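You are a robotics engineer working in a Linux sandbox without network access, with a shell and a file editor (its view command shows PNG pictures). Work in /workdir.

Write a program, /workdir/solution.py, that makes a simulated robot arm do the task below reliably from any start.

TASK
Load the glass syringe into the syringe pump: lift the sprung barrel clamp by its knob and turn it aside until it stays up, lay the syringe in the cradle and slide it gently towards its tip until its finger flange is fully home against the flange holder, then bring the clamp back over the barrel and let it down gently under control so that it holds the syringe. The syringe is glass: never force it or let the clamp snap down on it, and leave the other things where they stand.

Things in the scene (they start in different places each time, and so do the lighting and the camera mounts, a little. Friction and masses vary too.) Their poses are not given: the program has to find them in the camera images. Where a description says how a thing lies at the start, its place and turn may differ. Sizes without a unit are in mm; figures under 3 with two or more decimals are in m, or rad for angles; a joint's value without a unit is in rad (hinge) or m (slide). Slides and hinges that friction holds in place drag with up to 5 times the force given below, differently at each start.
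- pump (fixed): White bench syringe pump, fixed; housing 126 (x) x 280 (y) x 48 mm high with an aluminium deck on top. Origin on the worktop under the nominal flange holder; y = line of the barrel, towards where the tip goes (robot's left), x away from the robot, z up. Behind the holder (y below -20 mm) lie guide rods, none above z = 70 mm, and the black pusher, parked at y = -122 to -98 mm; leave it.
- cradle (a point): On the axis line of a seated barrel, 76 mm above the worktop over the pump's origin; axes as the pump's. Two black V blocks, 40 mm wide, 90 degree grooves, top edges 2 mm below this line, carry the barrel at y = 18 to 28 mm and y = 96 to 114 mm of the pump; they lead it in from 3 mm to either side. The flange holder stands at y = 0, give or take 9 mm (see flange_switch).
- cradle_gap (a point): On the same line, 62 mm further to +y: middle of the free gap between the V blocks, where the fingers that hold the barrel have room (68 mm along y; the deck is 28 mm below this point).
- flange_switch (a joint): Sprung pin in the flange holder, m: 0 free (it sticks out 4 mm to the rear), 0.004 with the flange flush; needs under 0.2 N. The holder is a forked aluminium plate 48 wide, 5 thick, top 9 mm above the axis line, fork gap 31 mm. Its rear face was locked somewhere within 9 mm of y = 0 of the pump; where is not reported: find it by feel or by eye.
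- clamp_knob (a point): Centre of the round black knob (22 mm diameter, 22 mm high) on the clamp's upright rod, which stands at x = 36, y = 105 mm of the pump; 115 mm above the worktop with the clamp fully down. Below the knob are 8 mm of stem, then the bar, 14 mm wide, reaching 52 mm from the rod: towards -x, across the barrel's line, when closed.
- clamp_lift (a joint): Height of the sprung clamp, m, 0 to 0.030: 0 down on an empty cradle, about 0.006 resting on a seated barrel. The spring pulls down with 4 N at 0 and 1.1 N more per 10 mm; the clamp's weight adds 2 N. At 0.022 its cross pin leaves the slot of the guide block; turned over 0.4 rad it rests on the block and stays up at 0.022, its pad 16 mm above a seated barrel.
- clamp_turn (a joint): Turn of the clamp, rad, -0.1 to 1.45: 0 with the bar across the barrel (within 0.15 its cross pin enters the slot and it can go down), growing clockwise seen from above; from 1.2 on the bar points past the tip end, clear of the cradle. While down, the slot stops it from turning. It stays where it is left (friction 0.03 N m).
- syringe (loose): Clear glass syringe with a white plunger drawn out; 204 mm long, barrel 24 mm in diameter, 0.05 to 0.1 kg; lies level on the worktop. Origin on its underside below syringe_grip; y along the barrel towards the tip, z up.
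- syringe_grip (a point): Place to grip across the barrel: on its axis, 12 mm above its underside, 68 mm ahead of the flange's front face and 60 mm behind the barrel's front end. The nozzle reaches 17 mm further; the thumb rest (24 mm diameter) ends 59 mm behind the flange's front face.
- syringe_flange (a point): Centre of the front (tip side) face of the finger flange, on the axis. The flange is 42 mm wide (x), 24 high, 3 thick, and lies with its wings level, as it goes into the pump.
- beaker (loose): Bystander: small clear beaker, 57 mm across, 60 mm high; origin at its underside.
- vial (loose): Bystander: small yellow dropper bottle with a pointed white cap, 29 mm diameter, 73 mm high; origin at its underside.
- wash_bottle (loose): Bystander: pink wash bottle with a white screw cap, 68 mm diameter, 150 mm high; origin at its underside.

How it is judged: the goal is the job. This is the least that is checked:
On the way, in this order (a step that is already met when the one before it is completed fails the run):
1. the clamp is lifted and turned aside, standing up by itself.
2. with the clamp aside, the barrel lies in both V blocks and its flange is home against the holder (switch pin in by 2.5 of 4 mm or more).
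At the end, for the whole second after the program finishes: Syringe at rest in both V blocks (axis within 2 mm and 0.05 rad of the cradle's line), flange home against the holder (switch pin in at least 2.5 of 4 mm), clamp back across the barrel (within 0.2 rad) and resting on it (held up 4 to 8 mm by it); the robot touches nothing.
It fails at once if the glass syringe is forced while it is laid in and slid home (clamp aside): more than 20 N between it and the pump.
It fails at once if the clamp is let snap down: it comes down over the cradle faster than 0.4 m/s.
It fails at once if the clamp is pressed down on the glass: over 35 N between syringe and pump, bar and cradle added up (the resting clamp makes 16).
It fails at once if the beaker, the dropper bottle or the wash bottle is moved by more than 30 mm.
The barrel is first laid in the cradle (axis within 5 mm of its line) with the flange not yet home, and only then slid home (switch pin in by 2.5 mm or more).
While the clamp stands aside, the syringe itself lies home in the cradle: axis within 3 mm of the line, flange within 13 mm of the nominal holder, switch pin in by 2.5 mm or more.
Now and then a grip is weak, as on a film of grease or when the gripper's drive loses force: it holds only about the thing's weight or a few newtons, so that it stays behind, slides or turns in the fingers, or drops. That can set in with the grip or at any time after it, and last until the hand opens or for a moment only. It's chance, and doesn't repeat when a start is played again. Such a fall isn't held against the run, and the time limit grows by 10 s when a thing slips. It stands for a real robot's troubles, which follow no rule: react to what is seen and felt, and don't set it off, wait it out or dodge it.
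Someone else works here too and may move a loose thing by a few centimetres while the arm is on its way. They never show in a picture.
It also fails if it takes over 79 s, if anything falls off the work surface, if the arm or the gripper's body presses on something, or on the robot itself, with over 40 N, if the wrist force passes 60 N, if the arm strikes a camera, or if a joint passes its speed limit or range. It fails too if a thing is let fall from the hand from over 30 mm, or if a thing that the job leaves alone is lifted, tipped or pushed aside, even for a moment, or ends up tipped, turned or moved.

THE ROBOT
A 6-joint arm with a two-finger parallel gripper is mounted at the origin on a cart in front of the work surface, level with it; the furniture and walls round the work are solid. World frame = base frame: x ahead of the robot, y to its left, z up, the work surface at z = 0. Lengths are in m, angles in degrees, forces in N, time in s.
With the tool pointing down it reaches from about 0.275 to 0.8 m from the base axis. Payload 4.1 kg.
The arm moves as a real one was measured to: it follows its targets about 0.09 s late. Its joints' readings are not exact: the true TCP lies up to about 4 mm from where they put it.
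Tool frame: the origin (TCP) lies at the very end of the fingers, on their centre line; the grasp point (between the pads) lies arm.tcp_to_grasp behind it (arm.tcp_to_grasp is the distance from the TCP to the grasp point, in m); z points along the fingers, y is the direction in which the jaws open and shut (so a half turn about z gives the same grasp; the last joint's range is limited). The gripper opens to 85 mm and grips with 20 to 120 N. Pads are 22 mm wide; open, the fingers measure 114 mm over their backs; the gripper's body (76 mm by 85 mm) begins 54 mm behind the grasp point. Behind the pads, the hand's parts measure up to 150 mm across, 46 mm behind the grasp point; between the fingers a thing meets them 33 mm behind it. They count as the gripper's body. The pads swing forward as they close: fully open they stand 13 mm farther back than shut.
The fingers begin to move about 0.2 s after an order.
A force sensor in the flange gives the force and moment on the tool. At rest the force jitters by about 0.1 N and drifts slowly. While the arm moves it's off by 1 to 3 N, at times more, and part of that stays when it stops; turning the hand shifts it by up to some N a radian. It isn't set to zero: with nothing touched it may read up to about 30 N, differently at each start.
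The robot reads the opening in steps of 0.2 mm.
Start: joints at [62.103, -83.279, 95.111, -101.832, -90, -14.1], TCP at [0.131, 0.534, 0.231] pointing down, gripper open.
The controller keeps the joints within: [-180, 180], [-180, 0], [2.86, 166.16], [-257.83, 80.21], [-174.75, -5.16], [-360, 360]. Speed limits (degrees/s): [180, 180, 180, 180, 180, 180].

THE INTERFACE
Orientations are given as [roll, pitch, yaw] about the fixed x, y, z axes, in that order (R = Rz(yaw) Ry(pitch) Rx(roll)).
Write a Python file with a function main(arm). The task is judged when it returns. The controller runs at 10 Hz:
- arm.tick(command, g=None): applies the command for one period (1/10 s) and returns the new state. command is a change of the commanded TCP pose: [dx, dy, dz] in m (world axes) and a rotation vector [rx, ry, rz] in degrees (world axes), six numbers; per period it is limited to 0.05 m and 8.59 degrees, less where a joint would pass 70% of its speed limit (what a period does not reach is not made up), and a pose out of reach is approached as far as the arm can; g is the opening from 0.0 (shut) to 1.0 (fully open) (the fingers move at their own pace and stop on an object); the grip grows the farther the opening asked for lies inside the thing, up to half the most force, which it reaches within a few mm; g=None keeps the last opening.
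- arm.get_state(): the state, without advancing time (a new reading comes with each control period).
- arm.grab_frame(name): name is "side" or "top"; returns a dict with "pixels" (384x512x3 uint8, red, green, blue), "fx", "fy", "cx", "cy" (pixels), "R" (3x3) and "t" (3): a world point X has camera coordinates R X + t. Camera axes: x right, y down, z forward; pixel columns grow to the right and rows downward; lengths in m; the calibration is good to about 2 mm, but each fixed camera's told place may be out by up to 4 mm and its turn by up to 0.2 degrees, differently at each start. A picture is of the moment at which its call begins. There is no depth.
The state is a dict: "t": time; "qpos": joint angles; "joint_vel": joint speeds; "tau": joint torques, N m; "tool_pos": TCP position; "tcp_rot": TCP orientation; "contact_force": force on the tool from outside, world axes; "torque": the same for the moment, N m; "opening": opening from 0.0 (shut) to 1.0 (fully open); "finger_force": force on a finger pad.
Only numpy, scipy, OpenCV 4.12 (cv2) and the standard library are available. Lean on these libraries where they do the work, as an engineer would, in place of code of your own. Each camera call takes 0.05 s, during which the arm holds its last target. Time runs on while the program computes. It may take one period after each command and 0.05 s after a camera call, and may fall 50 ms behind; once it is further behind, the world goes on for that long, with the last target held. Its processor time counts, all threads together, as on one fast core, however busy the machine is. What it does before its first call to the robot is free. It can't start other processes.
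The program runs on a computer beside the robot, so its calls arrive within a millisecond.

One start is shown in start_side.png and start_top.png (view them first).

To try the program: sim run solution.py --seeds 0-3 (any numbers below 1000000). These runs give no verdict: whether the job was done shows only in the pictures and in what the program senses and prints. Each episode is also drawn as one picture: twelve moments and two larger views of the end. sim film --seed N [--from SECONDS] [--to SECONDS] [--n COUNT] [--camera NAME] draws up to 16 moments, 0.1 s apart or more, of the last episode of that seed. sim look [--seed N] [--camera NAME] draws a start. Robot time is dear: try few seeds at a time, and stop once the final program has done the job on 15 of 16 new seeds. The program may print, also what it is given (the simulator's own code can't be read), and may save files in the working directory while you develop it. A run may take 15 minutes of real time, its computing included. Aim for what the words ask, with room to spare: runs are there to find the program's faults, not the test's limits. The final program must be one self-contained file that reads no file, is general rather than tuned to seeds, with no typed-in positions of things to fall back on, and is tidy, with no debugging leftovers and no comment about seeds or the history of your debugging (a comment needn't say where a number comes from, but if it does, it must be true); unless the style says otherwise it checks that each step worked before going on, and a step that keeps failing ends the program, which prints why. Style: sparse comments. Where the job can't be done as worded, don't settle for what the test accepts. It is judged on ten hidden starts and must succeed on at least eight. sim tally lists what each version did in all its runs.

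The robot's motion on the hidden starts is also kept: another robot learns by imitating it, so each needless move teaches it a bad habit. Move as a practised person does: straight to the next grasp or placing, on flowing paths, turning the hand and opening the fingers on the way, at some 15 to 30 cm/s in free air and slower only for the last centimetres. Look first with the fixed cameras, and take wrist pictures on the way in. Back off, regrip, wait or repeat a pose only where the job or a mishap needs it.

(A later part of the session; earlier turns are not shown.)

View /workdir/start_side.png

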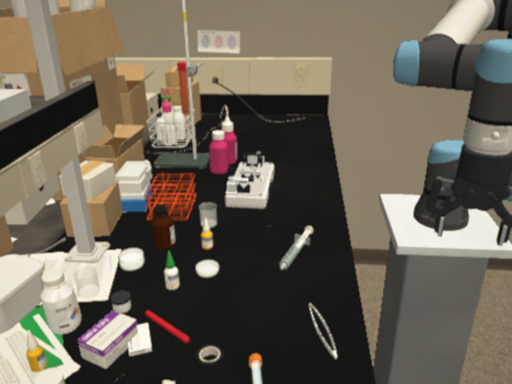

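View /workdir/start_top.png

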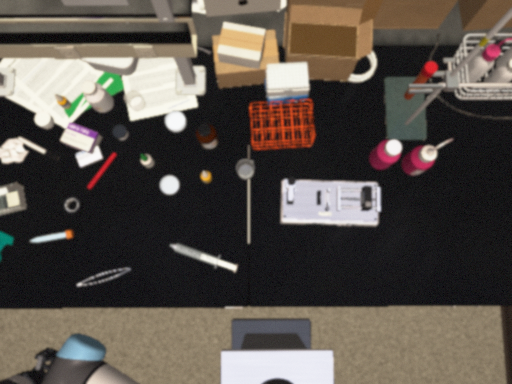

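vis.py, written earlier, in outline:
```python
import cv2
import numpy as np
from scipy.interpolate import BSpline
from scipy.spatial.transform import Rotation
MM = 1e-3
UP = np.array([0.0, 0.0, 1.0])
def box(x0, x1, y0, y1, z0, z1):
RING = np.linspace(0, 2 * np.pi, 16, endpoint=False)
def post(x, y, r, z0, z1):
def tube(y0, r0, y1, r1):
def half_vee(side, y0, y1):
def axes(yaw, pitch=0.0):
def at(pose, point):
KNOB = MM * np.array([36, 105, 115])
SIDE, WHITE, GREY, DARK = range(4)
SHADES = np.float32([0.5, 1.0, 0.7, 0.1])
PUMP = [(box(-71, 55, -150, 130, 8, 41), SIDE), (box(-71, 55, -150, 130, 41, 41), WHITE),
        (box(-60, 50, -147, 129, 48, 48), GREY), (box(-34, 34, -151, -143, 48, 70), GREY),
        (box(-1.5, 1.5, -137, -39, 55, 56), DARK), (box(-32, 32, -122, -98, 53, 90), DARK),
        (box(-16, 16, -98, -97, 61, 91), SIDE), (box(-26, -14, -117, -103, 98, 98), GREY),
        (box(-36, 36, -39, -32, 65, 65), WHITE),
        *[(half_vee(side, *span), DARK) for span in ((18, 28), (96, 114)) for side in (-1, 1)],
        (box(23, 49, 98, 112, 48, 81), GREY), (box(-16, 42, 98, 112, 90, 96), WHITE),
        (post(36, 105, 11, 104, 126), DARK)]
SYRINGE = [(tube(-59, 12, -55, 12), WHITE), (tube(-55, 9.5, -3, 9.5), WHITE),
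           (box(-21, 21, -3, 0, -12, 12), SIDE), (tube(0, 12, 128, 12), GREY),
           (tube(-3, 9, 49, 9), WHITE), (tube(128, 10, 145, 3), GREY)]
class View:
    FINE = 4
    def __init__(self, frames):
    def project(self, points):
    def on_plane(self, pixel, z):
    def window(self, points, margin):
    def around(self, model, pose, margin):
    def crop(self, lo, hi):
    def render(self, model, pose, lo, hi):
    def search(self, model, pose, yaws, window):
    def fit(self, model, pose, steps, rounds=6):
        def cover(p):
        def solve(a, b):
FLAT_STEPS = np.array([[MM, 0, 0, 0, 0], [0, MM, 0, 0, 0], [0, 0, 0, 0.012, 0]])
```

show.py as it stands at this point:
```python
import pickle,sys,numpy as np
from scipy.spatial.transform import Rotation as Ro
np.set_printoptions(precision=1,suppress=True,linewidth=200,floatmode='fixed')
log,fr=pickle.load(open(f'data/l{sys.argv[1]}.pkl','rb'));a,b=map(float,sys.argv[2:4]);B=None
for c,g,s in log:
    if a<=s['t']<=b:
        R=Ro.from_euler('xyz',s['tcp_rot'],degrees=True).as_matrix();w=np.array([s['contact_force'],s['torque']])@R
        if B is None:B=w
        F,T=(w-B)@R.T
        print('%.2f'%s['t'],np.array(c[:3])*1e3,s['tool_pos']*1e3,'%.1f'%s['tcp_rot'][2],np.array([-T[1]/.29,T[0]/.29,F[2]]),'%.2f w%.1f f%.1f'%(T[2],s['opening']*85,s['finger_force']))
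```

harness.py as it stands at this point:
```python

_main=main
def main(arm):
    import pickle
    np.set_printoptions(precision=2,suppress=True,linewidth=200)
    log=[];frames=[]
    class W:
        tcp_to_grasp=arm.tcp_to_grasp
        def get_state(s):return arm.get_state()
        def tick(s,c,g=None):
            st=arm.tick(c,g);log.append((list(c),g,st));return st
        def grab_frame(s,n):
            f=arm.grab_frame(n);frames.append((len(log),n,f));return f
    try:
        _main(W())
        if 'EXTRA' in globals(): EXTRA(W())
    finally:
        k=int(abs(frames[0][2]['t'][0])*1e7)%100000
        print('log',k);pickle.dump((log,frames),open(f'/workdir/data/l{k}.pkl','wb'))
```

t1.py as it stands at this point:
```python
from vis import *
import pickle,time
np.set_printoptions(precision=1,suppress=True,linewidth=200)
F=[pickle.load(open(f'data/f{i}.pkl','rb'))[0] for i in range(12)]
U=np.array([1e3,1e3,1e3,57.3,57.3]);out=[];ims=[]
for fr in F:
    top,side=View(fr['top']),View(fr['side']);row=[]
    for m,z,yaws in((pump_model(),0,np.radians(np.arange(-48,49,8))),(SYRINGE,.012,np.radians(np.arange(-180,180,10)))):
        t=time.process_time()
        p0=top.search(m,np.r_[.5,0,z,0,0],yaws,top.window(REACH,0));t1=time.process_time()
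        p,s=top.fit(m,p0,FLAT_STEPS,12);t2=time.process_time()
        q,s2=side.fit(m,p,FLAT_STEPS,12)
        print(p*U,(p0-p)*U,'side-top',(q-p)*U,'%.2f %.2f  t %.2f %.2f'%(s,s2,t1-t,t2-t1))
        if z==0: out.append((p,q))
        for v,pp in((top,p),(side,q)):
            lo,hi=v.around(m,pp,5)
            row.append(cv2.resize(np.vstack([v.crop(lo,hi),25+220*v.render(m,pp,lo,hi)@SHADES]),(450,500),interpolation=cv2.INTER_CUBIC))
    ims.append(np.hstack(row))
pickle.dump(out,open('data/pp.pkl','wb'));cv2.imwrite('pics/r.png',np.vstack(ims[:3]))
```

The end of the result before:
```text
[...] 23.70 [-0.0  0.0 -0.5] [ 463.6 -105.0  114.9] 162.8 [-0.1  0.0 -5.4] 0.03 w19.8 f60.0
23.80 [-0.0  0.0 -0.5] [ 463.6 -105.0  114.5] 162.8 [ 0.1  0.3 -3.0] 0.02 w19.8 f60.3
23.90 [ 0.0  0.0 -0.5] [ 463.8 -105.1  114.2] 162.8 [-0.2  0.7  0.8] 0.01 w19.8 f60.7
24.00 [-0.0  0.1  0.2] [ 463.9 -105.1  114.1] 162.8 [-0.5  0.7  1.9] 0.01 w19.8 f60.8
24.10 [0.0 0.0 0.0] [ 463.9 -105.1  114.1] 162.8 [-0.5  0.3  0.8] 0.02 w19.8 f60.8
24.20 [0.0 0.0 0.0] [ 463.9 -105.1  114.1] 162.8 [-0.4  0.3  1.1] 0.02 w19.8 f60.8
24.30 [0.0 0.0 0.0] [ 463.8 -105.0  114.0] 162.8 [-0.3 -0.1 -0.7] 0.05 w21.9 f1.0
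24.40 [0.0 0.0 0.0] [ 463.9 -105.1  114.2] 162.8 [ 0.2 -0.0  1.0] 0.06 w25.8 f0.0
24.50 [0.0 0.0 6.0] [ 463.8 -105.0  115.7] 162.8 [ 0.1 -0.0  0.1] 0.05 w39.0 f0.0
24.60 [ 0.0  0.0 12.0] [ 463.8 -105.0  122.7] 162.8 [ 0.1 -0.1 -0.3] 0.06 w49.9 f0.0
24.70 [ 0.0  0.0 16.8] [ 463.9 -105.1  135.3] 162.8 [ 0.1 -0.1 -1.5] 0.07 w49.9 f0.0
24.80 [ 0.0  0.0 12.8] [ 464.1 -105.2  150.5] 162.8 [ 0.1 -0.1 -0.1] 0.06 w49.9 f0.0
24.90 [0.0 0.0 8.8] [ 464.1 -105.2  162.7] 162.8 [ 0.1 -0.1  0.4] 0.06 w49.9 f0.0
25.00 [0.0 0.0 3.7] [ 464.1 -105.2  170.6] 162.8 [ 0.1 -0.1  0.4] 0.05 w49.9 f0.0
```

```bash
cd /workdir; cat > t3.py <<'E'
from vis import *
import pickle,sys
rows=[]
for k in (79064,13384,37716,48188):
    log,fr=pickle.load(open(f'data/l{k}.pkl','rb'));row=[]
    for i,n,f in fr[4:]:
        s=log[i-1][2]
        if s['opening']<.4:
            u,v=View([f]).project(s['tool_pos']).astype(int)
            im=cv2.resize(f['pixels'][v-45:v+40,u-30:u+30,::-1],None,fx=3.2,fy=3.2,interpolation=cv2.INTER_CUBIC)
            im=(255*(im/255)**.7).astype('u1');cv2.putText(im,'%d'%(s['tool_pos'][2]*1e3),(3,15),0,.5,(0,255,255));row.append(im)
    rows.append(np.hstack(row[-9:]))
cv2.imwrite('pics/r.png',np.vstack(rows))
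E
python3 t3.py
```

View /workdir/pics/r.png

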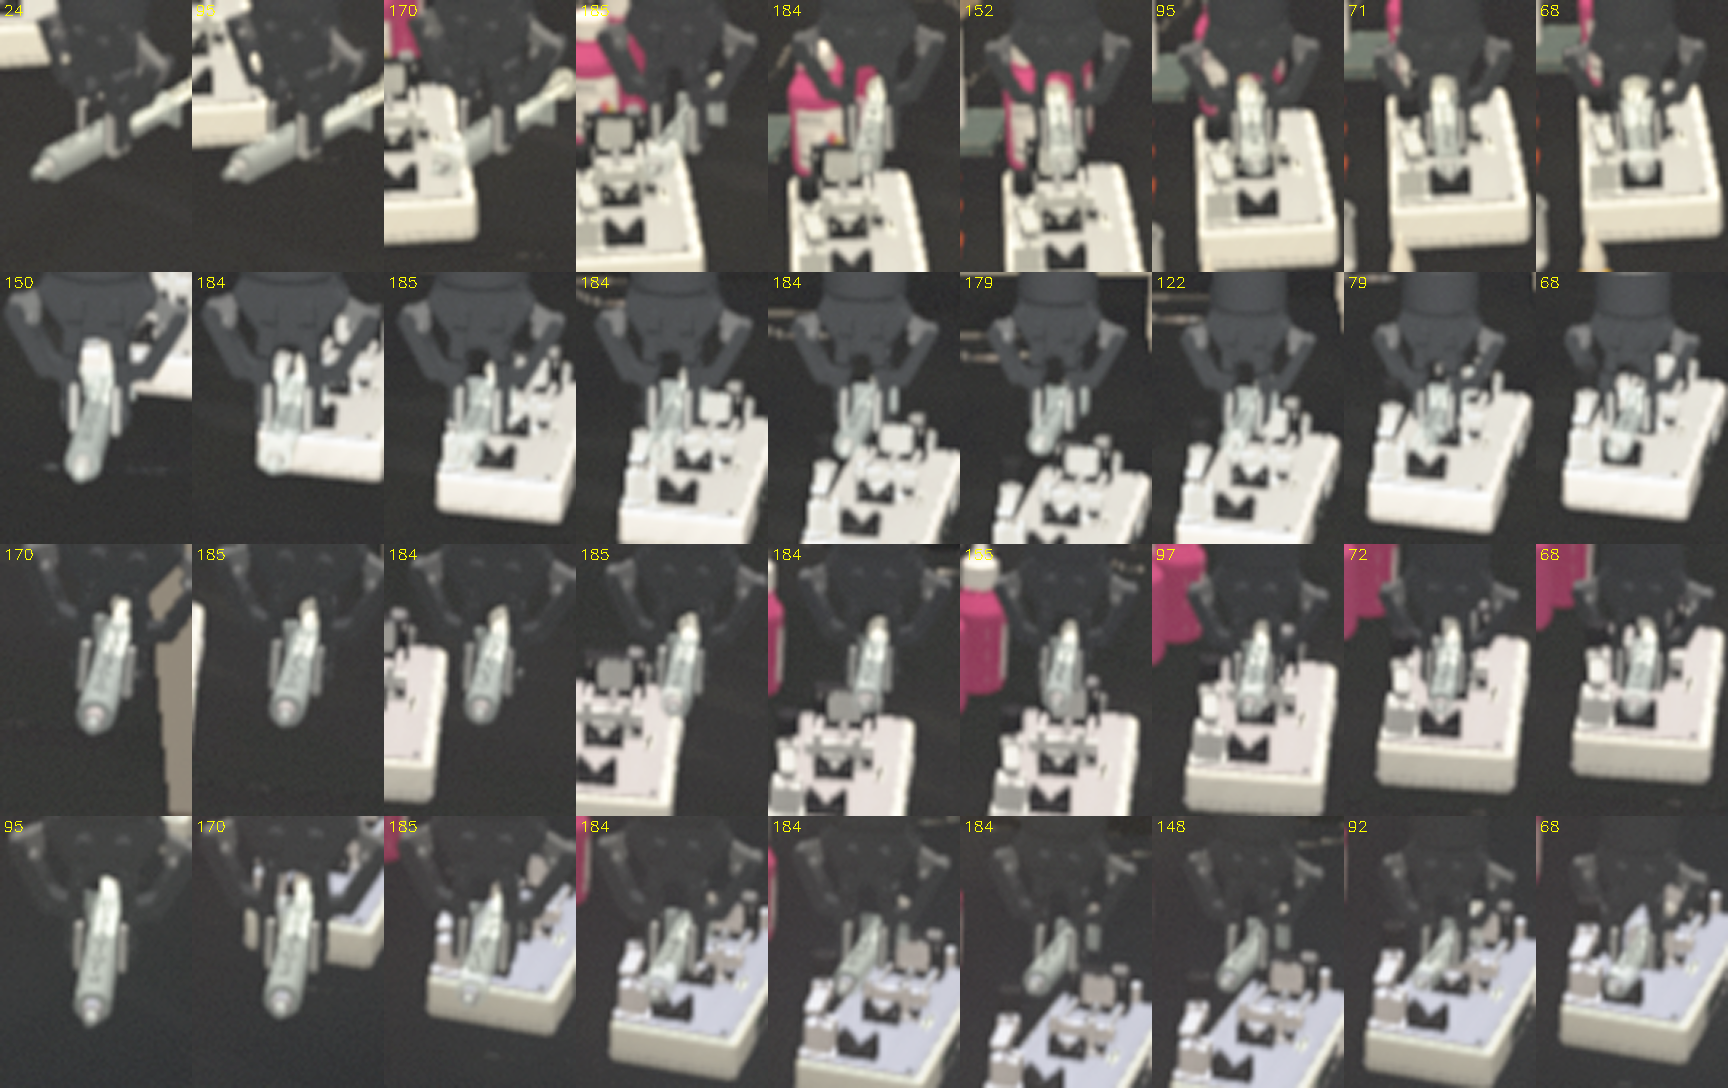

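```bash
cd /workdir; sim run dev.py --seeds 5-14 | sed -E 's/\([0-9]+ 0.9[0-9] [0-9.]+\)//g' | grep -v -e printed -e 'knob True'
```

```text
seed 5: ran (23.68 s, 0.33 s of it while the program computed)
  peaks (forces smoothed over 0.04 s; joint_speed as a share of its limit): {'wrist_N': 18.2, 'joint_speed': 0.51}
    survey [ 594.25 -190.09    0.     -5.52    0.  ] [558.82 291.89  12.     3.36   0.  ] 0.978361715667881 0.9963491492012847 0.9661469418230925 -0.009000000000000001
    stop at 54.49915319582391
    rest 22.19681906267834 knob err [ 1.81 -1.64 22.86] [-2.41 -0.14  0.8 ]
    (0 0.76 0.6)
    syr True 11.5833 [-15.87  -8.52   5.57] [-0.45 -0.29  0.51]
    touch 15.6333 [ 1.63 -0.14  5.11] [1.33 2.09 4.2 ]
    home 15.8333 [  1.26 -13.2    6.32] [-0.86 -5.21 -6.91]
    lift 5.350655419593515 [ 0.09  0.05 -2.98]
    log 29424
seed 6: ran (24.32 s, 0.32 s of it while the program computed)
  peaks (forces smoothed over 0.04 s; joint_speed as a share of its limit): {'wrist_N': 10.03, 'joint_speed': 0.62}
    survey [503.   -29.65   0.    -3.17   0.  ] [435.56 246.55  12.   -21.41   0.  ] 0.9692329763906307 0.9935136510555351 0.9660911383226697 0.009000000000000001
    stop at -1.391991939045718
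    rest 22.134364293939502 knob err [ 3.75  1.21 22.49] [-3.09 -0.22  2.53]
    (14 0.77 0.9)(0 0.79 0.9)
    syr True 11.2667 [0.42 0.11 2.74] [0.17 0.02 0.24]
    touch 15.1667 [-0.05  0.01  0.82] [-2.75  0.24  5.9 ]
    home 16.4667 [-0.28 -1.21  1.12] [-0.   -3.82 -0.89]
    lift 5.6146988506428706 [-0.78 -0.05  1.22]
    log 48914
seed 7: ran (24.64 s, 0.34 s of it while the program computed)
  peaks (forces smoothed over 0.04 s; joint_speed as a share of its limit): {'wrist_N': 9.92, 'joint_speed': 0.57}
    survey [529.56 -60.98   0.    -6.88   0.  ] [413.73 257.97  12.    -3.98   0.  ] 0.9727904955110275 0.995771579413039 0.9720661378354989 -0.0045000000000000005
    stop at 3.0006374167166348
    rest 22.208945297279918 knob err [ 4.62  0.32 22.67] [-3.2  -0.36  1.74]
    (5 0.88 0.6)
    syr True 11.4417 [0.4  0.18 2.27] [0.17 0.04 0.27]
    touch 15.4917 [-0.08  0.    1.4 ] [-2.93  0.42  6.21]
    home 16.7917 [-0.27 -1.23  1.69] [-0.34 -3.61 -0.57]
    lift 5.627004969173353 [-0.68 -0.07  1.09]
    log 76877
seed 8: ran (25.56 s, 0.31 s of it while the program computed)
  peaks (forces smoothed over 0.04 s; joint_speed as a share of its limit): {'wrist_N': 9.65, 'joint_speed': 0.63}; upsets: ['syringe was moved 16 mm at 10.0 s']
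    survey [ 530.87 -121.29    0.      7.22    0.  ] [426.26 251.43  12.    -1.35   0.  ] 0.9687220289089203 0.9913862985752815 0.9600861223637105 0.008
    stop at -2.8368473393674742
    rest 22.071895893293807 knob err [ 3.01  3.89 22.34] [-2.91 -0.09  2.93]
    MOVED 10.2083 [ 9.21 12.88  0.    0.07  0.  ] 0.9597787097890346
    (0 0.88 0.3)
    syr True 12.1583 [0.31 0.13 2.98] [0.22 0.05 0.25]
    touch 16.6083 [-0.08 -0.03  0.45] [-2.36  0.13  4.53]
    home 17.8083 [-0.21 -1.8   0.76] [ 0.57 -3.41 -0.93]
    lift 5.850422841684654 [-0.47  0.59 -0.47]
    log 82488
seed 9: ran (24.55 s, 0.35 s of it while the program computed)
  peaks (forces smoothed over 0.04 s; joint_speed as a share of its limit): {'wrist_N': 12.83, 'joint_speed': 0.61}; upsets: ['syringe was moved 22 mm at 9.1 s']
    survey [594.32 -54.19   0.     7.03   0.  ] [434.69 188.16  12.    -0.91   0.  ] 0.9663316543148314 0.9950222015928583 0.9645480727965349 0.0035
    stop at 2.996586582772461
    rest 22.292940794954696 knob err [ 0.62 -5.67 23.14] [-3.   -0.43  0.86]
    (173 -0.54 7.2)MOVED 9.15 [-18.89 -10.12   0.     0.07   0.  ] 0.9668401101556576
    (0 0.87 0.1)
    syr True 11.35 [0.54 0.21 2.73] [0.19 0.06 0.28]
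    touch 15.2 [-0.03  0.02  1.37] [-1.84  0.2   4.34]
    home 16.8 [-0.18  0.61  1.64] [ 0.38 -3.66 -0.56]
    lift 5.837509811446964 [-0.5   0.3  -0.75]
    log 45748
seed 10: stopped at 14.72 s: the force at the wrist passed 60 N (14.72 s, 0.4 s of it while the program computed)
  peaks (forces smoothed over 0.04 s; joint_speed as a share of its limit): {'wrist_N': 63.13, 'joint_speed': 0.56}
    survey [ 472.89 -221.07    0.     -8.92    0.  ] [523.91 180.23  12.    -2.62   0.  ] 0.9757076297482676 0.9911752434194173 0.9634743922071076 0.0005
    stop at 40.757800642148126
    rest 22.123813687507322 knob err [ 0.99 -4.07 22.87] [-2.57  0.34  3.42]
    
    syr True 11.45 [0.77 0.3  3.27] [0.35 0.11 0.47]
    log 88855
seed 11: ran (27.12 s, 0.42 s of it while the program computed)
  peaks (forces smoothed over 0.04 s; joint_speed as a share of its limit): {'wrist_N': 9.5, 'joint_speed': 0.49}
    survey [ 589.54 -174.      0.    -12.08    0.  ] [376.47 282.75  12.    25.34   0.  ] 0.9600000453419654 0.9878298780254009 0.9680673577480782 -0.008
    stop at 3.0028785217863714
    rest 22.196055857834835 knob err [-0.48 -3.01 22.67] [-3.19  0.3   0.93]
    (11 0.71 0.8)(0 0.60 0.2)
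    syr True 12.925 [0.33 0.23 3.15] [0.24 0.08 0.28]
    touch 17.775 [-0.05 -0.04  1.06] [-1.51  0.4   2.63]
    home 19.375 [-0.22  0.21  1.33] [-0.5  -5.88 -1.09]
    lift 5.807745785576838 [-0.56  0.23 -0.84]
    log 22652
seed 12: ran (25.45 s, 0.25 s of it while the program computed)
  peaks (forces smoothed over 0.04 s; joint_speed as a share of its limit): {'wrist_N': 13.58, 'joint_speed': 0.6}
    survey [ 429.84 -141.38    0.     -8.18    0.  ] [565.02 250.27  12.    20.89   0.  ] 0.9722101842217084 0.9941906617978251 0.9623461617211144 -0.0035
    stop at -5.685116799544641
    rest 22.25252856597053 knob err [ 2.02 -3.95 23.02] [-3.43  0.79  2.23]
    (16 0.88 0.1)(0 0.79 0.6)
    syr True 12.2 [0.15 0.13 2.34] [0.16 0.06 0.3 ]
    touch 16.3 [-0.02  0.01  1.96] [-1.61  0.6   3.82]
    home 17.6 [-0.24 -1.16  2.23] [-0.78 -3.43 -0.89]
    lift 5.73379800274234 [-0.69  0.37  1.17]
    log 40111
seed 13: ran (24.97 s, 0.37 s of it while the program computed)
  peaks (forces smoothed over 0.04 s; joint_speed as a share of its limit): {'wrist_N': 11.61, 'joint_speed': 0.6}; upsets: ['syringe was moved 32 mm at 8.7 s']
    survey [485.38 -53.33   0.    -6.13   0.  ] [515.79 314.14  12.    11.69   0.  ] 0.9575122003210353 0.9926039748843695 0.9737122764474438 -0.0085
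    stop at 8.39504550839476
    rest 22.171949799616453 knob err [ 0.56 -2.82 22.72] [-2.81 -0.1   2.86]
    (298 -0.52 6.3)MOVED 8.7167 [-17.39 -26.75   0.    -0.07   0.  ] 0.9728145569847545
    (2 0.82 0.9)
    syr True 11.2667 [0.18 0.19 2.27] [0.16 0.06 0.27]
    touch 15.4167 [-0.04  0.    1.13] [-2.94  0.55  6.78]
    home 17.1167 [-0.32  0.92  1.44] [-1.13 -6.23 -0.55]
    lift 5.627846449206906 [-0.77  0.07  1.15]
    log 32209
seed 14: ran (27.02 s, 0.32 s of it while the program computed)
  peaks (forces smoothed over 0.04 s; joint_speed as a share of its limit): {'wrist_N': 13.02, 'joint_speed': 0.57}
    survey [ 608.36 -196.75    0.      9.15    0.  ] [540.2  357.72  12.    -0.48   0.  ] 0.9730523973940971 0.9920456461994742 0.9753571188426806 0.003
    stop at -1.4079027101053914
    rest 22.29259054189879 knob err [ 2.   -6.63 23.39] [-2.75  0.2   0.87]
    (0 0.81 0.2)
    syr True 13.0167 [0.14 0.05 2.8 ] [0.19 0.04 0.3 ]
    touch 17.8667 [-0.09 -0.06  1.38] [-1.56  0.01  2.74]
    home 19.2667 [-0.2  -0.62  1.67] [ 0.93 -3.18 -0.94]
    lift 5.830632214787919 [-0.51  0.88 -0.61]
    log 23519
seed 5 drawn, picture: /workdir/pics/film_27_5.png
seed 6 drawn, picture: /workdir/pics/film_27_6.png
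seed 7 drawn, picture: /workdir/pics/film_27_7.png
seed 8 drawn, picture: /workdir/pics/film_27_8.png
seed 9 drawn, picture: /workdir/pics/film_27_9.png
seed 10 drawn, picture: /workdir/pics/film_27_10.png
seed 11 drawn, picture: /workdir/pics/film_27_11.png
seed 12 drawn, picture: /workdir/pics/film_27_12.png
seed 13 drawn, picture: /workdir/pics/film_27_13.png
seed 14 drawn, picture: /workdir/pics/film_27_14.png
10 run
```

```bash
cd /workdir; python3 show.py 29424 3.9 6.9;echo; python3 show.py 29424 10.5 12.2;echo; python3 show.py 88855 4 7.2;echo; python3 show.py 32209 3.7 7.6 | tail -22;echo;python3 show.py 40111 3.7 8 | tail -26; python3 show.py 88855 14 15; sim film --seed 5 --from 10.6 --to 12.2 --n 4 --camera side
```

View /workdir/pics/film_27_5.png

```text
3.93 [  0.0   0.0 -10.9] [640.0 -89.0 124.3] 167.5 [-0.0  0.0  0.0] 0.00 w52.0 f0.0
4.03 [ 0.0  0.0 -6.9] [640.1 -89.0 114.1] 167.5 [0.0 0.0 0.1] -0.00 w52.0 f0.0
4.13 [ 0.0  0.0 -1.0] [640.1 -89.0 108.4] 167.6 [-0.0  0.1 -0.9] -0.01 w52.0 f0.0
4.23 [0.0 0.0 0.0] [640.1 -89.0 107.0] 167.6 [-0.0  0.1 -0.1] -0.02 w52.0 f0.0
4.33 [-0.0  0.0  0.0] [640.2 -89.1 107.0] 167.6 [-0.0  0.1 -0.1] -0.00 w52.0 f0.0
4.43 [-0.0 -0.0  0.0] [640.2 -89.0 107.0] 167.6 [-0.0  0.0  0.0] 0.00 w47.9 f0.0
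4.53 [ 0.0 -0.0  0.0] [640.2 -89.0 107.0] 167.6 [-0.0  0.1  0.1] 0.00 w44.0 f0.0
4.63 [-0.0 -0.0  0.0] [640.2 -89.0 107.0] 167.6 [-0.0  0.0 -0.0] -0.00 w39.9 f0.0
4.73 [-0.0 -0.0  0.0] [640.2 -89.0 107.0] 167.6 [-0.0  0.1  0.2] 0.00 w36.0 f0.0
4.83 [-0.0 -0.0  0.0] [640.2 -89.1 107.0] 167.6 [-0.0  0.1  0.1] -0.02 w31.9 f0.0
4.93 [0.0 0.0 0.0] [640.2 -89.2 107.0] 167.6 [-0.3 -0.8  0.3] -0.02 w28.0 f0.5
5.03 [-0.0 -0.1  0.0] [640.1 -89.9 107.3] 167.5 [-2.0 -5.9  2.8] -0.01 w23.9 f3.4
5.13 [-0.5 -2.5  0.0] [640.0 -91.0 107.5] 167.5 [-2.6 -5.3  5.5] -0.02 w20.7 f34.1
5.23 [-0.3 -0.5  0.1] [639.8 -91.8 107.7] 167.5 [-1.0  1.6  6.4] -0.02 w19.8 f61.8
5.33 [-0.1  0.2  1.4] [639.5 -91.9 107.8] 167.6 [ 1.0  2.3 -1.3] -0.02 w19.8 f61.0
5.43 [0.1 0.2 3.7] [639.2 -91.7 109.0] 167.6 [ 3.1  0.8 -6.9] -0.03 w19.8 f60.5
5.53 [0.3 0.1 5.1] [639.3 -91.6 112.7] 167.6 [ 2.5  0.2 -7.6] -0.02 w19.8 f60.3
5.63 [0.2 0.0 5.5] [639.5 -91.6 117.6] 167.5 [ 1.4 -0.0 -7.8] -0.04 w19.8 f60.3
5.73 [ 0.1 -0.0  5.1] [639.6 -91.6 122.9] 167.5 [ 0.8 -0.1 -7.7] -0.02 w19.8 f60.2
5.83 [ 0.1 -0.0  3.7] [639.7 -91.6 127.6] 167.6 [ 0.2 -0.1 -8.0] -0.03 w19.8 f60.2
5.93 [ 0.0 -0.0  1.4] [639.7 -91.6 130.9] 167.5 [-0.0  0.1 -8.5] -0.02 w19.8 f60.1
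6.03 [0.0 0.0 0.0] [639.8 -91.6 132.1] 166.9 [ 0.2  0.4 -9.1] 0.06 w19.8 f60.1
6.13 [0.0 0.0 0.0] [639.8 -91.6 132.3] 164.2 [ 0.8  0.9 -9.0] 0.06 w19.8 f60.1
6.23 [0.1 0.1 0.0] [639.8 -91.4 132.2] 159.2 [ 1.7  1.6 -9.2] 0.13 w19.8 f60.1
6.33 [0.2 0.1 0.0] [640.0 -91.2 132.3] 152.7 [ 2.4  2.1 -9.1] 0.16 w19.8 f60.1
6.43 [0.2 0.2 0.0] [640.2 -91.1 132.3] 145.8 [ 2.9  2.3 -9.3] 0.20 w19.8 f60.1
6.53 [0.3 0.2 0.0] [640.4 -90.9 132.3] 139.0 [ 3.3  1.9 -9.7] 0.27 w19.8 f60.1
6.63 [0.3 0.2 0.0] [640.7 -90.7 132.3] 131.6 [ 3.7  1.5 -8.9] 0.33 w19.8 f60.1
6.73 [ 0.4  0.1 -1.2] [641.1 -90.6 132.0] 125.8 [ 2.9  0.7 -8.3] 0.34 w19.8 f60.1
6.83 [ 0.3  0.1 -0.8] [641.3 -90.5 131.0] 124.7 [ 1.7  0.2 -8.8] 0.34 w19.8 f60.1

10.63 [ 0.0  0.0 -8.4] [557.1 361.9  12.5] 133.5 [-0.0  0.0  0.0] 0.00 w54.9 f0.0
10.73 [ 0.0  0.0 -3.1] [557.0 361.9   6.1] 133.5 [-0.0 -0.1 -0.5] -0.00 w54.9 f0.0
10.88 [0.0 0.0 0.0] [557.0 361.9   3.0] 133.5 [-0.1 -0.0 -0.1] -0.01 w54.9 f0.0
10.98 [-0.0  0.0  0.0] [557.1 361.9   3.0] 133.5 [-0.1 -0.0 -0.1] -0.00 w54.9 f0.0
11.08 [-0.0  0.0  0.0] [557.1 361.9   3.0] 133.5 [-0.0 -0.1 -0.0] -0.01 w50.8 f0.0
11.18 [0.0 0.0 0.0] [557.1 361.9   3.0] 133.5 [-0.0 -0.0 -0.5] -0.01 w44.0 f0.0
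11.28 [0.0 0.0 0.0] [557.1 361.9   3.1] 133.5 [-0.1 -0.0 -0.5] -0.00 w36.9 f0.0
11.38 [-0.0  0.0  0.0] [557.1 362.0   3.1] 133.5 [-1.2 -0.3  1.6] -0.13 w30.1 f4.1
11.48 [-0.1 -0.0  0.0] [557.0 361.8   3.5] 133.4 [-7.6 -4.0 10.6] -0.83 w26.0 f54.2
11.58 [-0.8 -0.4  0.3] [556.6 361.6   3.5] 133.4 [-15.9  -8.6   5.3] -1.45 w25.5 f61.9
11.68 [0.0 0.0 6.9] [554.9 360.7   4.1] 133.4 [-11.3  -6.7  -1.6] -0.99 w25.5 f43.0
11.83 [ 0.0  0.0 12.9] [554.5 360.7  12.1] 133.4 [-11.9  -5.4  -2.9] -0.94 w24.4 f57.0
11.93 [ 0.0  0.0 18.9] [554.9 361.4  25.6] 133.5 [-3.0  0.6 -4.2] -0.12 w23.7 f51.3
12.03 [ 0.0  0.0 24.9] [556.1 361.5  46.1] 133.5 [ 0.0  0.1 -2.1] -0.01 w22.1 f56.3
12.18 [ 0.0  0.0 28.0] [556.1 361.4  73.4] 133.4 [-0.2  0.1 -3.5] -0.00 w22.1 f56.4

4.00 [ 0.0  0.0 -4.8] [ 524.6 -122.9  111.5] 164.2 [-0.0  0.0  0.0] 0.00 w52.0 f0.0
4.10 [0.0 0.0 0.0] [ 524.6 -122.9  107.5] 164.2 [-0.1 -0.1 -0.1] 0.01 w52.0 f0.0
4.20 [-0.0 -0.0  0.0] [ 524.7 -122.9  107.0] 164.2 [ 0.0 -0.0  0.6] 0.00 w52.0 f0.0
4.30 [0.0 0.0 0.0] [ 524.7 -122.9  107.0] 164.2 [ 0.0 -0.1  0.9] 0.01 w47.9 f0.0
4.40 [ 0.0 -0.0  0.0] [ 524.7 -122.9  107.0] 164.2 [ 0.0 -0.1  0.8] 0.01 w44.0 f0.0
4.50 [ 0.0 -0.0  0.0] [ 524.8 -122.9  107.0] 164.2 [ 0.0 -0.1  0.8] 0.00 w39.9 f0.0
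4.60 [ 0.0 -0.0  0.0] [ 524.7 -122.9  107.0] 164.2 [ 0.0 -0.0  0.7] 0.01 w36.0 f0.0
4.70 [ 0.0 -0.0  0.0] [ 524.8 -123.1  107.1] 164.2 [-0.7 -1.7  1.3] 0.00 w31.9 f0.9
4.80 [-0.8 -2.9  0.0] [ 524.5 -124.5  107.4] 164.1 [-2.2 -4.4  4.1] -0.00 w28.0 f2.5
4.90 [-0.7 -2.3  0.1] [ 523.9 -126.9  107.5] 164.1 [-1.8 -2.7  3.8] -0.00 w23.9 f1.6
5.00 [-0.2 -0.3  0.1] [ 523.5 -128.3  107.6] 164.1 [-1.0  0.9  7.6] 0.01 w20.7 f34.1
5.10 [-0.1  0.1  0.2] [ 523.4 -128.4  107.7] 164.2 [-0.3  2.0  7.4] -0.01 w19.8 f61.9
5.20 [-0.0  0.2  1.4] [ 523.2 -128.2  108.0] 164.2 [ 1.2  0.3 -1.8] -0.01 w19.8 f60.8
5.30 [0.1 0.0 3.7] [ 522.9 -128.0  109.3] 164.2 [ 2.8 -0.9 -6.0] -0.02 w19.8 f60.3
5.40 [ 0.3 -0.1  5.1] [ 523.0 -128.0  113.0] 164.2 [ 2.3 -0.9 -6.6] -0.01 w19.8 f60.2
5.50 [ 0.2 -0.1  5.5] [ 523.2 -128.1  118.0] 164.2 [ 1.4 -0.6 -7.1] -0.01 w19.8 f60.2
5.60 [ 0.1 -0.1  5.1] [ 523.4 -128.1  123.3] 164.2 [ 0.7 -0.4 -7.1] 0.00 w19.8 f60.1
5.70 [ 0.1 -0.0  3.7] [ 523.4 -128.2  128.0] 164.2 [ 0.3 -0.2 -7.9] -0.01 w19.8 f60.1
5.80 [ 0.0 -0.0  1.4] [ 523.5 -128.2  131.2] 164.2 [ 0.0 -0.1 -8.0] -0.00 w19.8 f60.0
5.90 [ 0.0 -0.0  0.0] [ 523.5 -128.1  132.5] 163.5 [ 0.1  0.2 -8.3] 0.12 w19.8 f60.0
6.00 [0.0 0.0 0.0] [ 523.5 -128.1  132.6] 160.8 [ 0.7  0.8 -8.1] 0.13 w19.8 f60.0
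6.10 [0.1 0.1 0.0] [ 523.6 -127.9  132.6] 155.8 [ 1.3  1.6 -8.1] 0.16 w19.8 f60.0
6.20 [0.1 0.2 0.0] [ 523.7 -127.8  132.6] 149.3 [ 1.9  2.2 -8.8] 0.19 w19.8 f60.0
6.30 [0.2 0.2 0.0] [ 523.9 -127.6  132.6] 142.5 [ 2.4  2.3 -8.7] 0.21 w19.8 f60.0
6.40 [0.2 0.2 0.0] [ 524.1 -127.3  132.6] 135.6 [ 2.7  2.1 -8.2] 0.25 w19.8 f60.0
6.50 [0.3 0.2 0.0] [ 524.4 -127.2  132.7] 128.7 [ 2.8  1.8 -8.0] 0.26 w19.8 f60.0
6.60 [0.3 0.2 0.0] [ 524.6 -127.0  132.6] 121.8 [ 3.0  1.4 -7.7] 0.28 w19.8 f60.0
6.70 [0.3 0.1 0.0] [ 524.9 -126.8  132.7] 114.5 [ 3.1  1.0 -7.9] 0.27 w19.8 f60.0
6.80 [ 0.3  0.1 -1.2] [ 525.2 -126.8  132.4] 108.6 [ 2.4  0.6 -8.1] 0.27 w19.8 f59.9
6.90 [ 0.2  0.1 -0.8] [ 525.4 -126.7  131.3] 107.6 [ 1.2  0.0 -7.8] 0.27 w19.8 f60.0
7.00 [ 0.1  0.0 -0.5] [ 525.5 -126.7  130.5] 107.5 [ 0.3 -0.2 -7.7] 0.27 w19.8 f60.0
7.10 [ 0.0 -0.0 -0.5] [ 525.6 -126.7  130.0] 107.4 [-1.1 -0.1 -3.8] 0.26 w19.8 f60.5
7.20 [-0.1 -0.0 -0.5] [ 525.8 -126.9  129.9] 107.4 [-2.8  0.2  1.8] 0.27 w19.8 f61.1

5.47 [-0.0 -0.0  0.0] [532.0  45.2 132.4] 166.3 [ 0.1 -0.1 -9.0] 0.09 w19.8 f60.0
5.57 [ 0.0 -0.0  0.0] [532.1  45.2 132.5] 163.6 [ 0.6 -0.0 -8.9] 0.08 w19.8 f60.0
5.67 [ 0.1 -0.0  0.0] [532.1  45.2 132.5] 158.6 [ 0.8  0.2 -9.6] 0.08 w19.8 f60.0
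5.77 [0.1 0.0 0.0] [532.1  45.2 132.6] 152.1 [ 1.0  0.3 -9.7] 0.07 w19.8 f60.0
5.87 [0.1 0.0 0.0] [532.2  45.2 132.6] 145.2 [ 1.1  0.3 -8.8] 0.03 w19.8 f60.0
5.97 [0.1 0.0 0.0] [532.3  45.2 132.5] 138.4 [ 1.1  0.2 -8.3] 0.01 w19.8 f60.0
6.07 [0.1 0.0 0.0] [532.4  45.2 132.5] 131.5 [ 1.0  0.1 -8.8] -0.03 w19.8 f60.0
6.17 [0.1 0.0 0.0] [532.5  45.2 132.5] 124.6 [ 0.9 -0.2 -8.9] -0.06 w19.8 f60.0
6.27 [ 0.1 -0.0  0.0] [532.6  45.2 132.5] 117.7 [ 0.8 -0.4 -8.7] -0.11 w19.8 f60.0
6.37 [ 0.1 -0.0  0.0] [532.7  45.2 132.5] 110.9 [ 0.7 -0.6 -8.8] -0.17 w19.8 f60.0
6.47 [ 0.1 -0.1  0.0] [532.8  45.1 132.5] 104.0 [ 0.7 -0.7 -9.4] -0.21 w19.8 f60.0
6.57 [ 0.1 -0.1  0.0] [532.9  45.0 132.6] 97.4 [ 0.6 -1.0 -9.2] -0.26 w19.8 f60.0
6.67 [ 0.1 -0.1  0.0] [532.9  44.9 132.5] 92.3 [ 0.4 -0.9 -9.7] -0.30 w19.8 f60.0
6.77 [ 0.0 -0.1  0.0] [532.9  44.9 132.5] 88.0 [ 0.1 -0.9 -9.4] -0.23 w19.8 f60.0
6.87 [ 0.0 -0.1 -1.3] [532.9  44.8 132.2] 84.6 [-0.1 -0.9 -8.9] 0.48 w19.8 f60.0
6.97 [-0.0 -0.1 -0.8] [532.9  44.8 131.1] 84.0 [ 0.1 -0.8 -8.8] 0.61 w19.8 f60.0
7.07 [ 0.0 -0.1 -0.5] [532.9  44.7 130.4] 83.9 [ 0.1 -0.5 -8.5] 0.65 w19.8 f60.0
7.17 [ 0.0 -0.1 -0.5] [533.0  44.7 129.8] 83.9 [-1.3 -0.5 -4.2] 0.65 w19.8 f60.5
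7.27 [-0.1 -0.1 -0.5] [533.1  44.6 129.7] 83.9 [-3.6 -0.4  1.9] 0.64 w19.8 f61.2
7.37 [-0.4 -0.0  0.2] [533.0  44.5 129.7] 83.9 [-2.8 -0.1  2.4] 0.63 w19.8 f61.4
7.47 [0.0 0.0 0.0] [532.9  44.5 129.7] 83.9 [-0.7  0.0  0.2] 0.64 w19.8 f61.0
7.57 [0.0 0.0 0.0] [532.9  44.5 129.7] 83.9 [-0.6  0.1  0.1] 0.63 w19.8 f61.0

5.45 [ 0.0 -0.0  0.0] [479.5 -46.3 132.5] 164.2 [ 0.3  0.1 -9.0] 0.09 w19.8 f59.7
5.55 [0.0 0.0 0.0] [479.6 -46.2 132.7] 161.5 [ 0.8  0.5 -8.6] 0.07 w19.8 f59.7
5.65 [0.1 0.1 0.0] [479.6 -46.2 132.7] 156.6 [ 1.4  1.0 -9.7] 0.04 w19.8 f59.7
5.75 [0.1 0.1 0.0] [479.8 -46.1 132.7] 150.0 [ 1.9  1.3 -9.0] 0.01 w19.8 f59.7
5.85 [0.2 0.1 0.0] [479.9 -45.9 132.7] 143.2 [ 2.2  1.2 -8.2] -0.03 w19.8 f59.7
5.95 [0.2 0.1 0.0] [480.1 -45.8 132.8] 136.3 [ 2.4  0.9 -8.6] -0.07 w19.8 f59.7
6.05 [0.2 0.1 0.0] [480.3 -45.7 132.7] 129.4 [ 2.4  0.6 -8.7] -0.09 w19.8 f59.7
6.15 [0.2 0.1 0.0] [480.6 -45.6 132.7] 122.6 [ 2.5  0.2 -8.2] -0.12 w19.8 f59.7
6.25 [0.3 0.0 0.0] [480.8 -45.6 132.7] 115.7 [ 2.4 -0.1 -8.6] -0.15 w19.8 f59.6
6.35 [ 0.2 -0.0  0.0] [481.0 -45.6 132.7] 108.8 [ 2.3 -0.5 -8.8] -0.17 w19.8 f59.6
6.45 [ 0.2 -0.0  0.0] [481.3 -45.6 132.7] 101.9 [ 2.2 -0.7 -9.1] -0.18 w19.8 f59.6
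6.55 [ 0.2 -0.1  0.0] [481.5 -45.6 132.7] 95.4 [ 2.0 -1.0 -8.8] -0.17 w19.8 f59.6
6.65 [ 0.2 -0.1  0.0] [481.6 -45.7 132.7] 90.2 [ 1.4 -1.1 -7.8] -0.19 w19.8 f59.6
6.75 [ 0.1 -0.1  0.0] [481.8 -45.8 132.7] 86.9 [ 0.8 -1.1 -7.6] -0.21 w19.8 f59.7
6.85 [ 0.1 -0.1  0.0] [481.9 -45.9 132.6] 84.8 [ 0.5 -1.0 -8.5] -0.21 w19.8 f59.7
6.95 [ 0.1 -0.1  0.0] [481.9 -46.0 132.6] 83.3 [ 0.2 -0.8 -8.5] -0.22 w19.8 f59.7
7.05 [ 0.0 -0.1  0.0] [482.0 -46.1 132.6] 81.8 [ 0.2 -0.6 -8.7] -0.21 w19.8 f59.7
7.15 [ 0.0 -0.1  0.0] [482.0 -46.1 132.6] 80.4 [ 0.3 -0.5 -8.8] -0.20 w19.8 f59.7
7.25 [ 0.0 -0.0  0.0] [482.0 -46.2 132.6] 79.0 [ 0.6 -0.4 -7.9] -0.16 w19.8 f59.7
7.35 [ 0.1 -0.0  0.0] [482.1 -46.2 132.6] 77.6 [ 0.4 -0.4 -8.0] 0.15 w19.8 f59.7
7.45 [ 0.0 -0.0  0.0] [482.1 -46.2 132.6] 76.1 [ 0.3 -0.5 -8.1] 0.45 w19.8 f59.7
7.55 [ 0.0 -0.1  0.0] [482.2 -46.2 132.6] 77.2 [-0.1 -0.3 -8.8] 0.16 w19.8 f59.7
7.65 [-0.0 -0.0 -1.2] [482.1 -46.2 132.2] 81.0 [-0.7  0.5 -8.1] -0.38 w19.8 f59.7
7.75 [-0.1  0.1 -0.8] [482.1 -46.2 131.2] 81.7 [-0.4  0.5 -8.3] -0.38 w19.8 f59.7
7.85 [-0.0  0.0 -0.5] [482.1 -46.2 130.5] 81.8 [-0.1  0.4 -8.0] -0.39 w19.8 f59.7
7.95 [-0.0  0.0 -0.5] [482.1 -46.2 130.0] 81.8 [-1.9  0.5 -2.7] -0.37 w19.8 f60.3
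14.00 [ -2.6 -22.9 -15.3] [ 485.9 -142.0  176.7] 107.5 [-0.0  0.0  0.0] 0.00 w22.1 f55.9
14.15 [ -1.3 -11.8 -22.8] [ 483.3 -164.5  159.3] 107.4 [0.1 0.4 1.2] -0.02 w22.1 f55.9
14.25 [ -0.4  -3.2 -21.7] [ 482.2 -173.2  138.7] 107.4 [-0.1 -0.1 -0.8] -0.02 w22.1 f55.9
14.35 [ -0.0  -0.1 -17.9] [ 481.6 -176.3  117.9] 107.4 [-0.1  0.1 -0.7] -0.03 w22.1 f55.9
14.50 [  0.0   0.0 -13.9] [ 481.5 -176.7   99.1] 107.4 [0.1 0.2 0.4] -0.03 w22.1 f55.9
14.60 [ 0.0  0.0 -9.9] [ 481.5 -176.7   87.3] 107.4 [0.3 0.6 0.4] -0.00 w22.1 f56.3
14.70 [ 0.0  0.0 -5.9] [ 481.9 -177.0   79.2] 107.5 [-26.7  15.9  77.7] 0.86 w21.7 f70.2
picture: /workdir/pics/part_0_5.png
```

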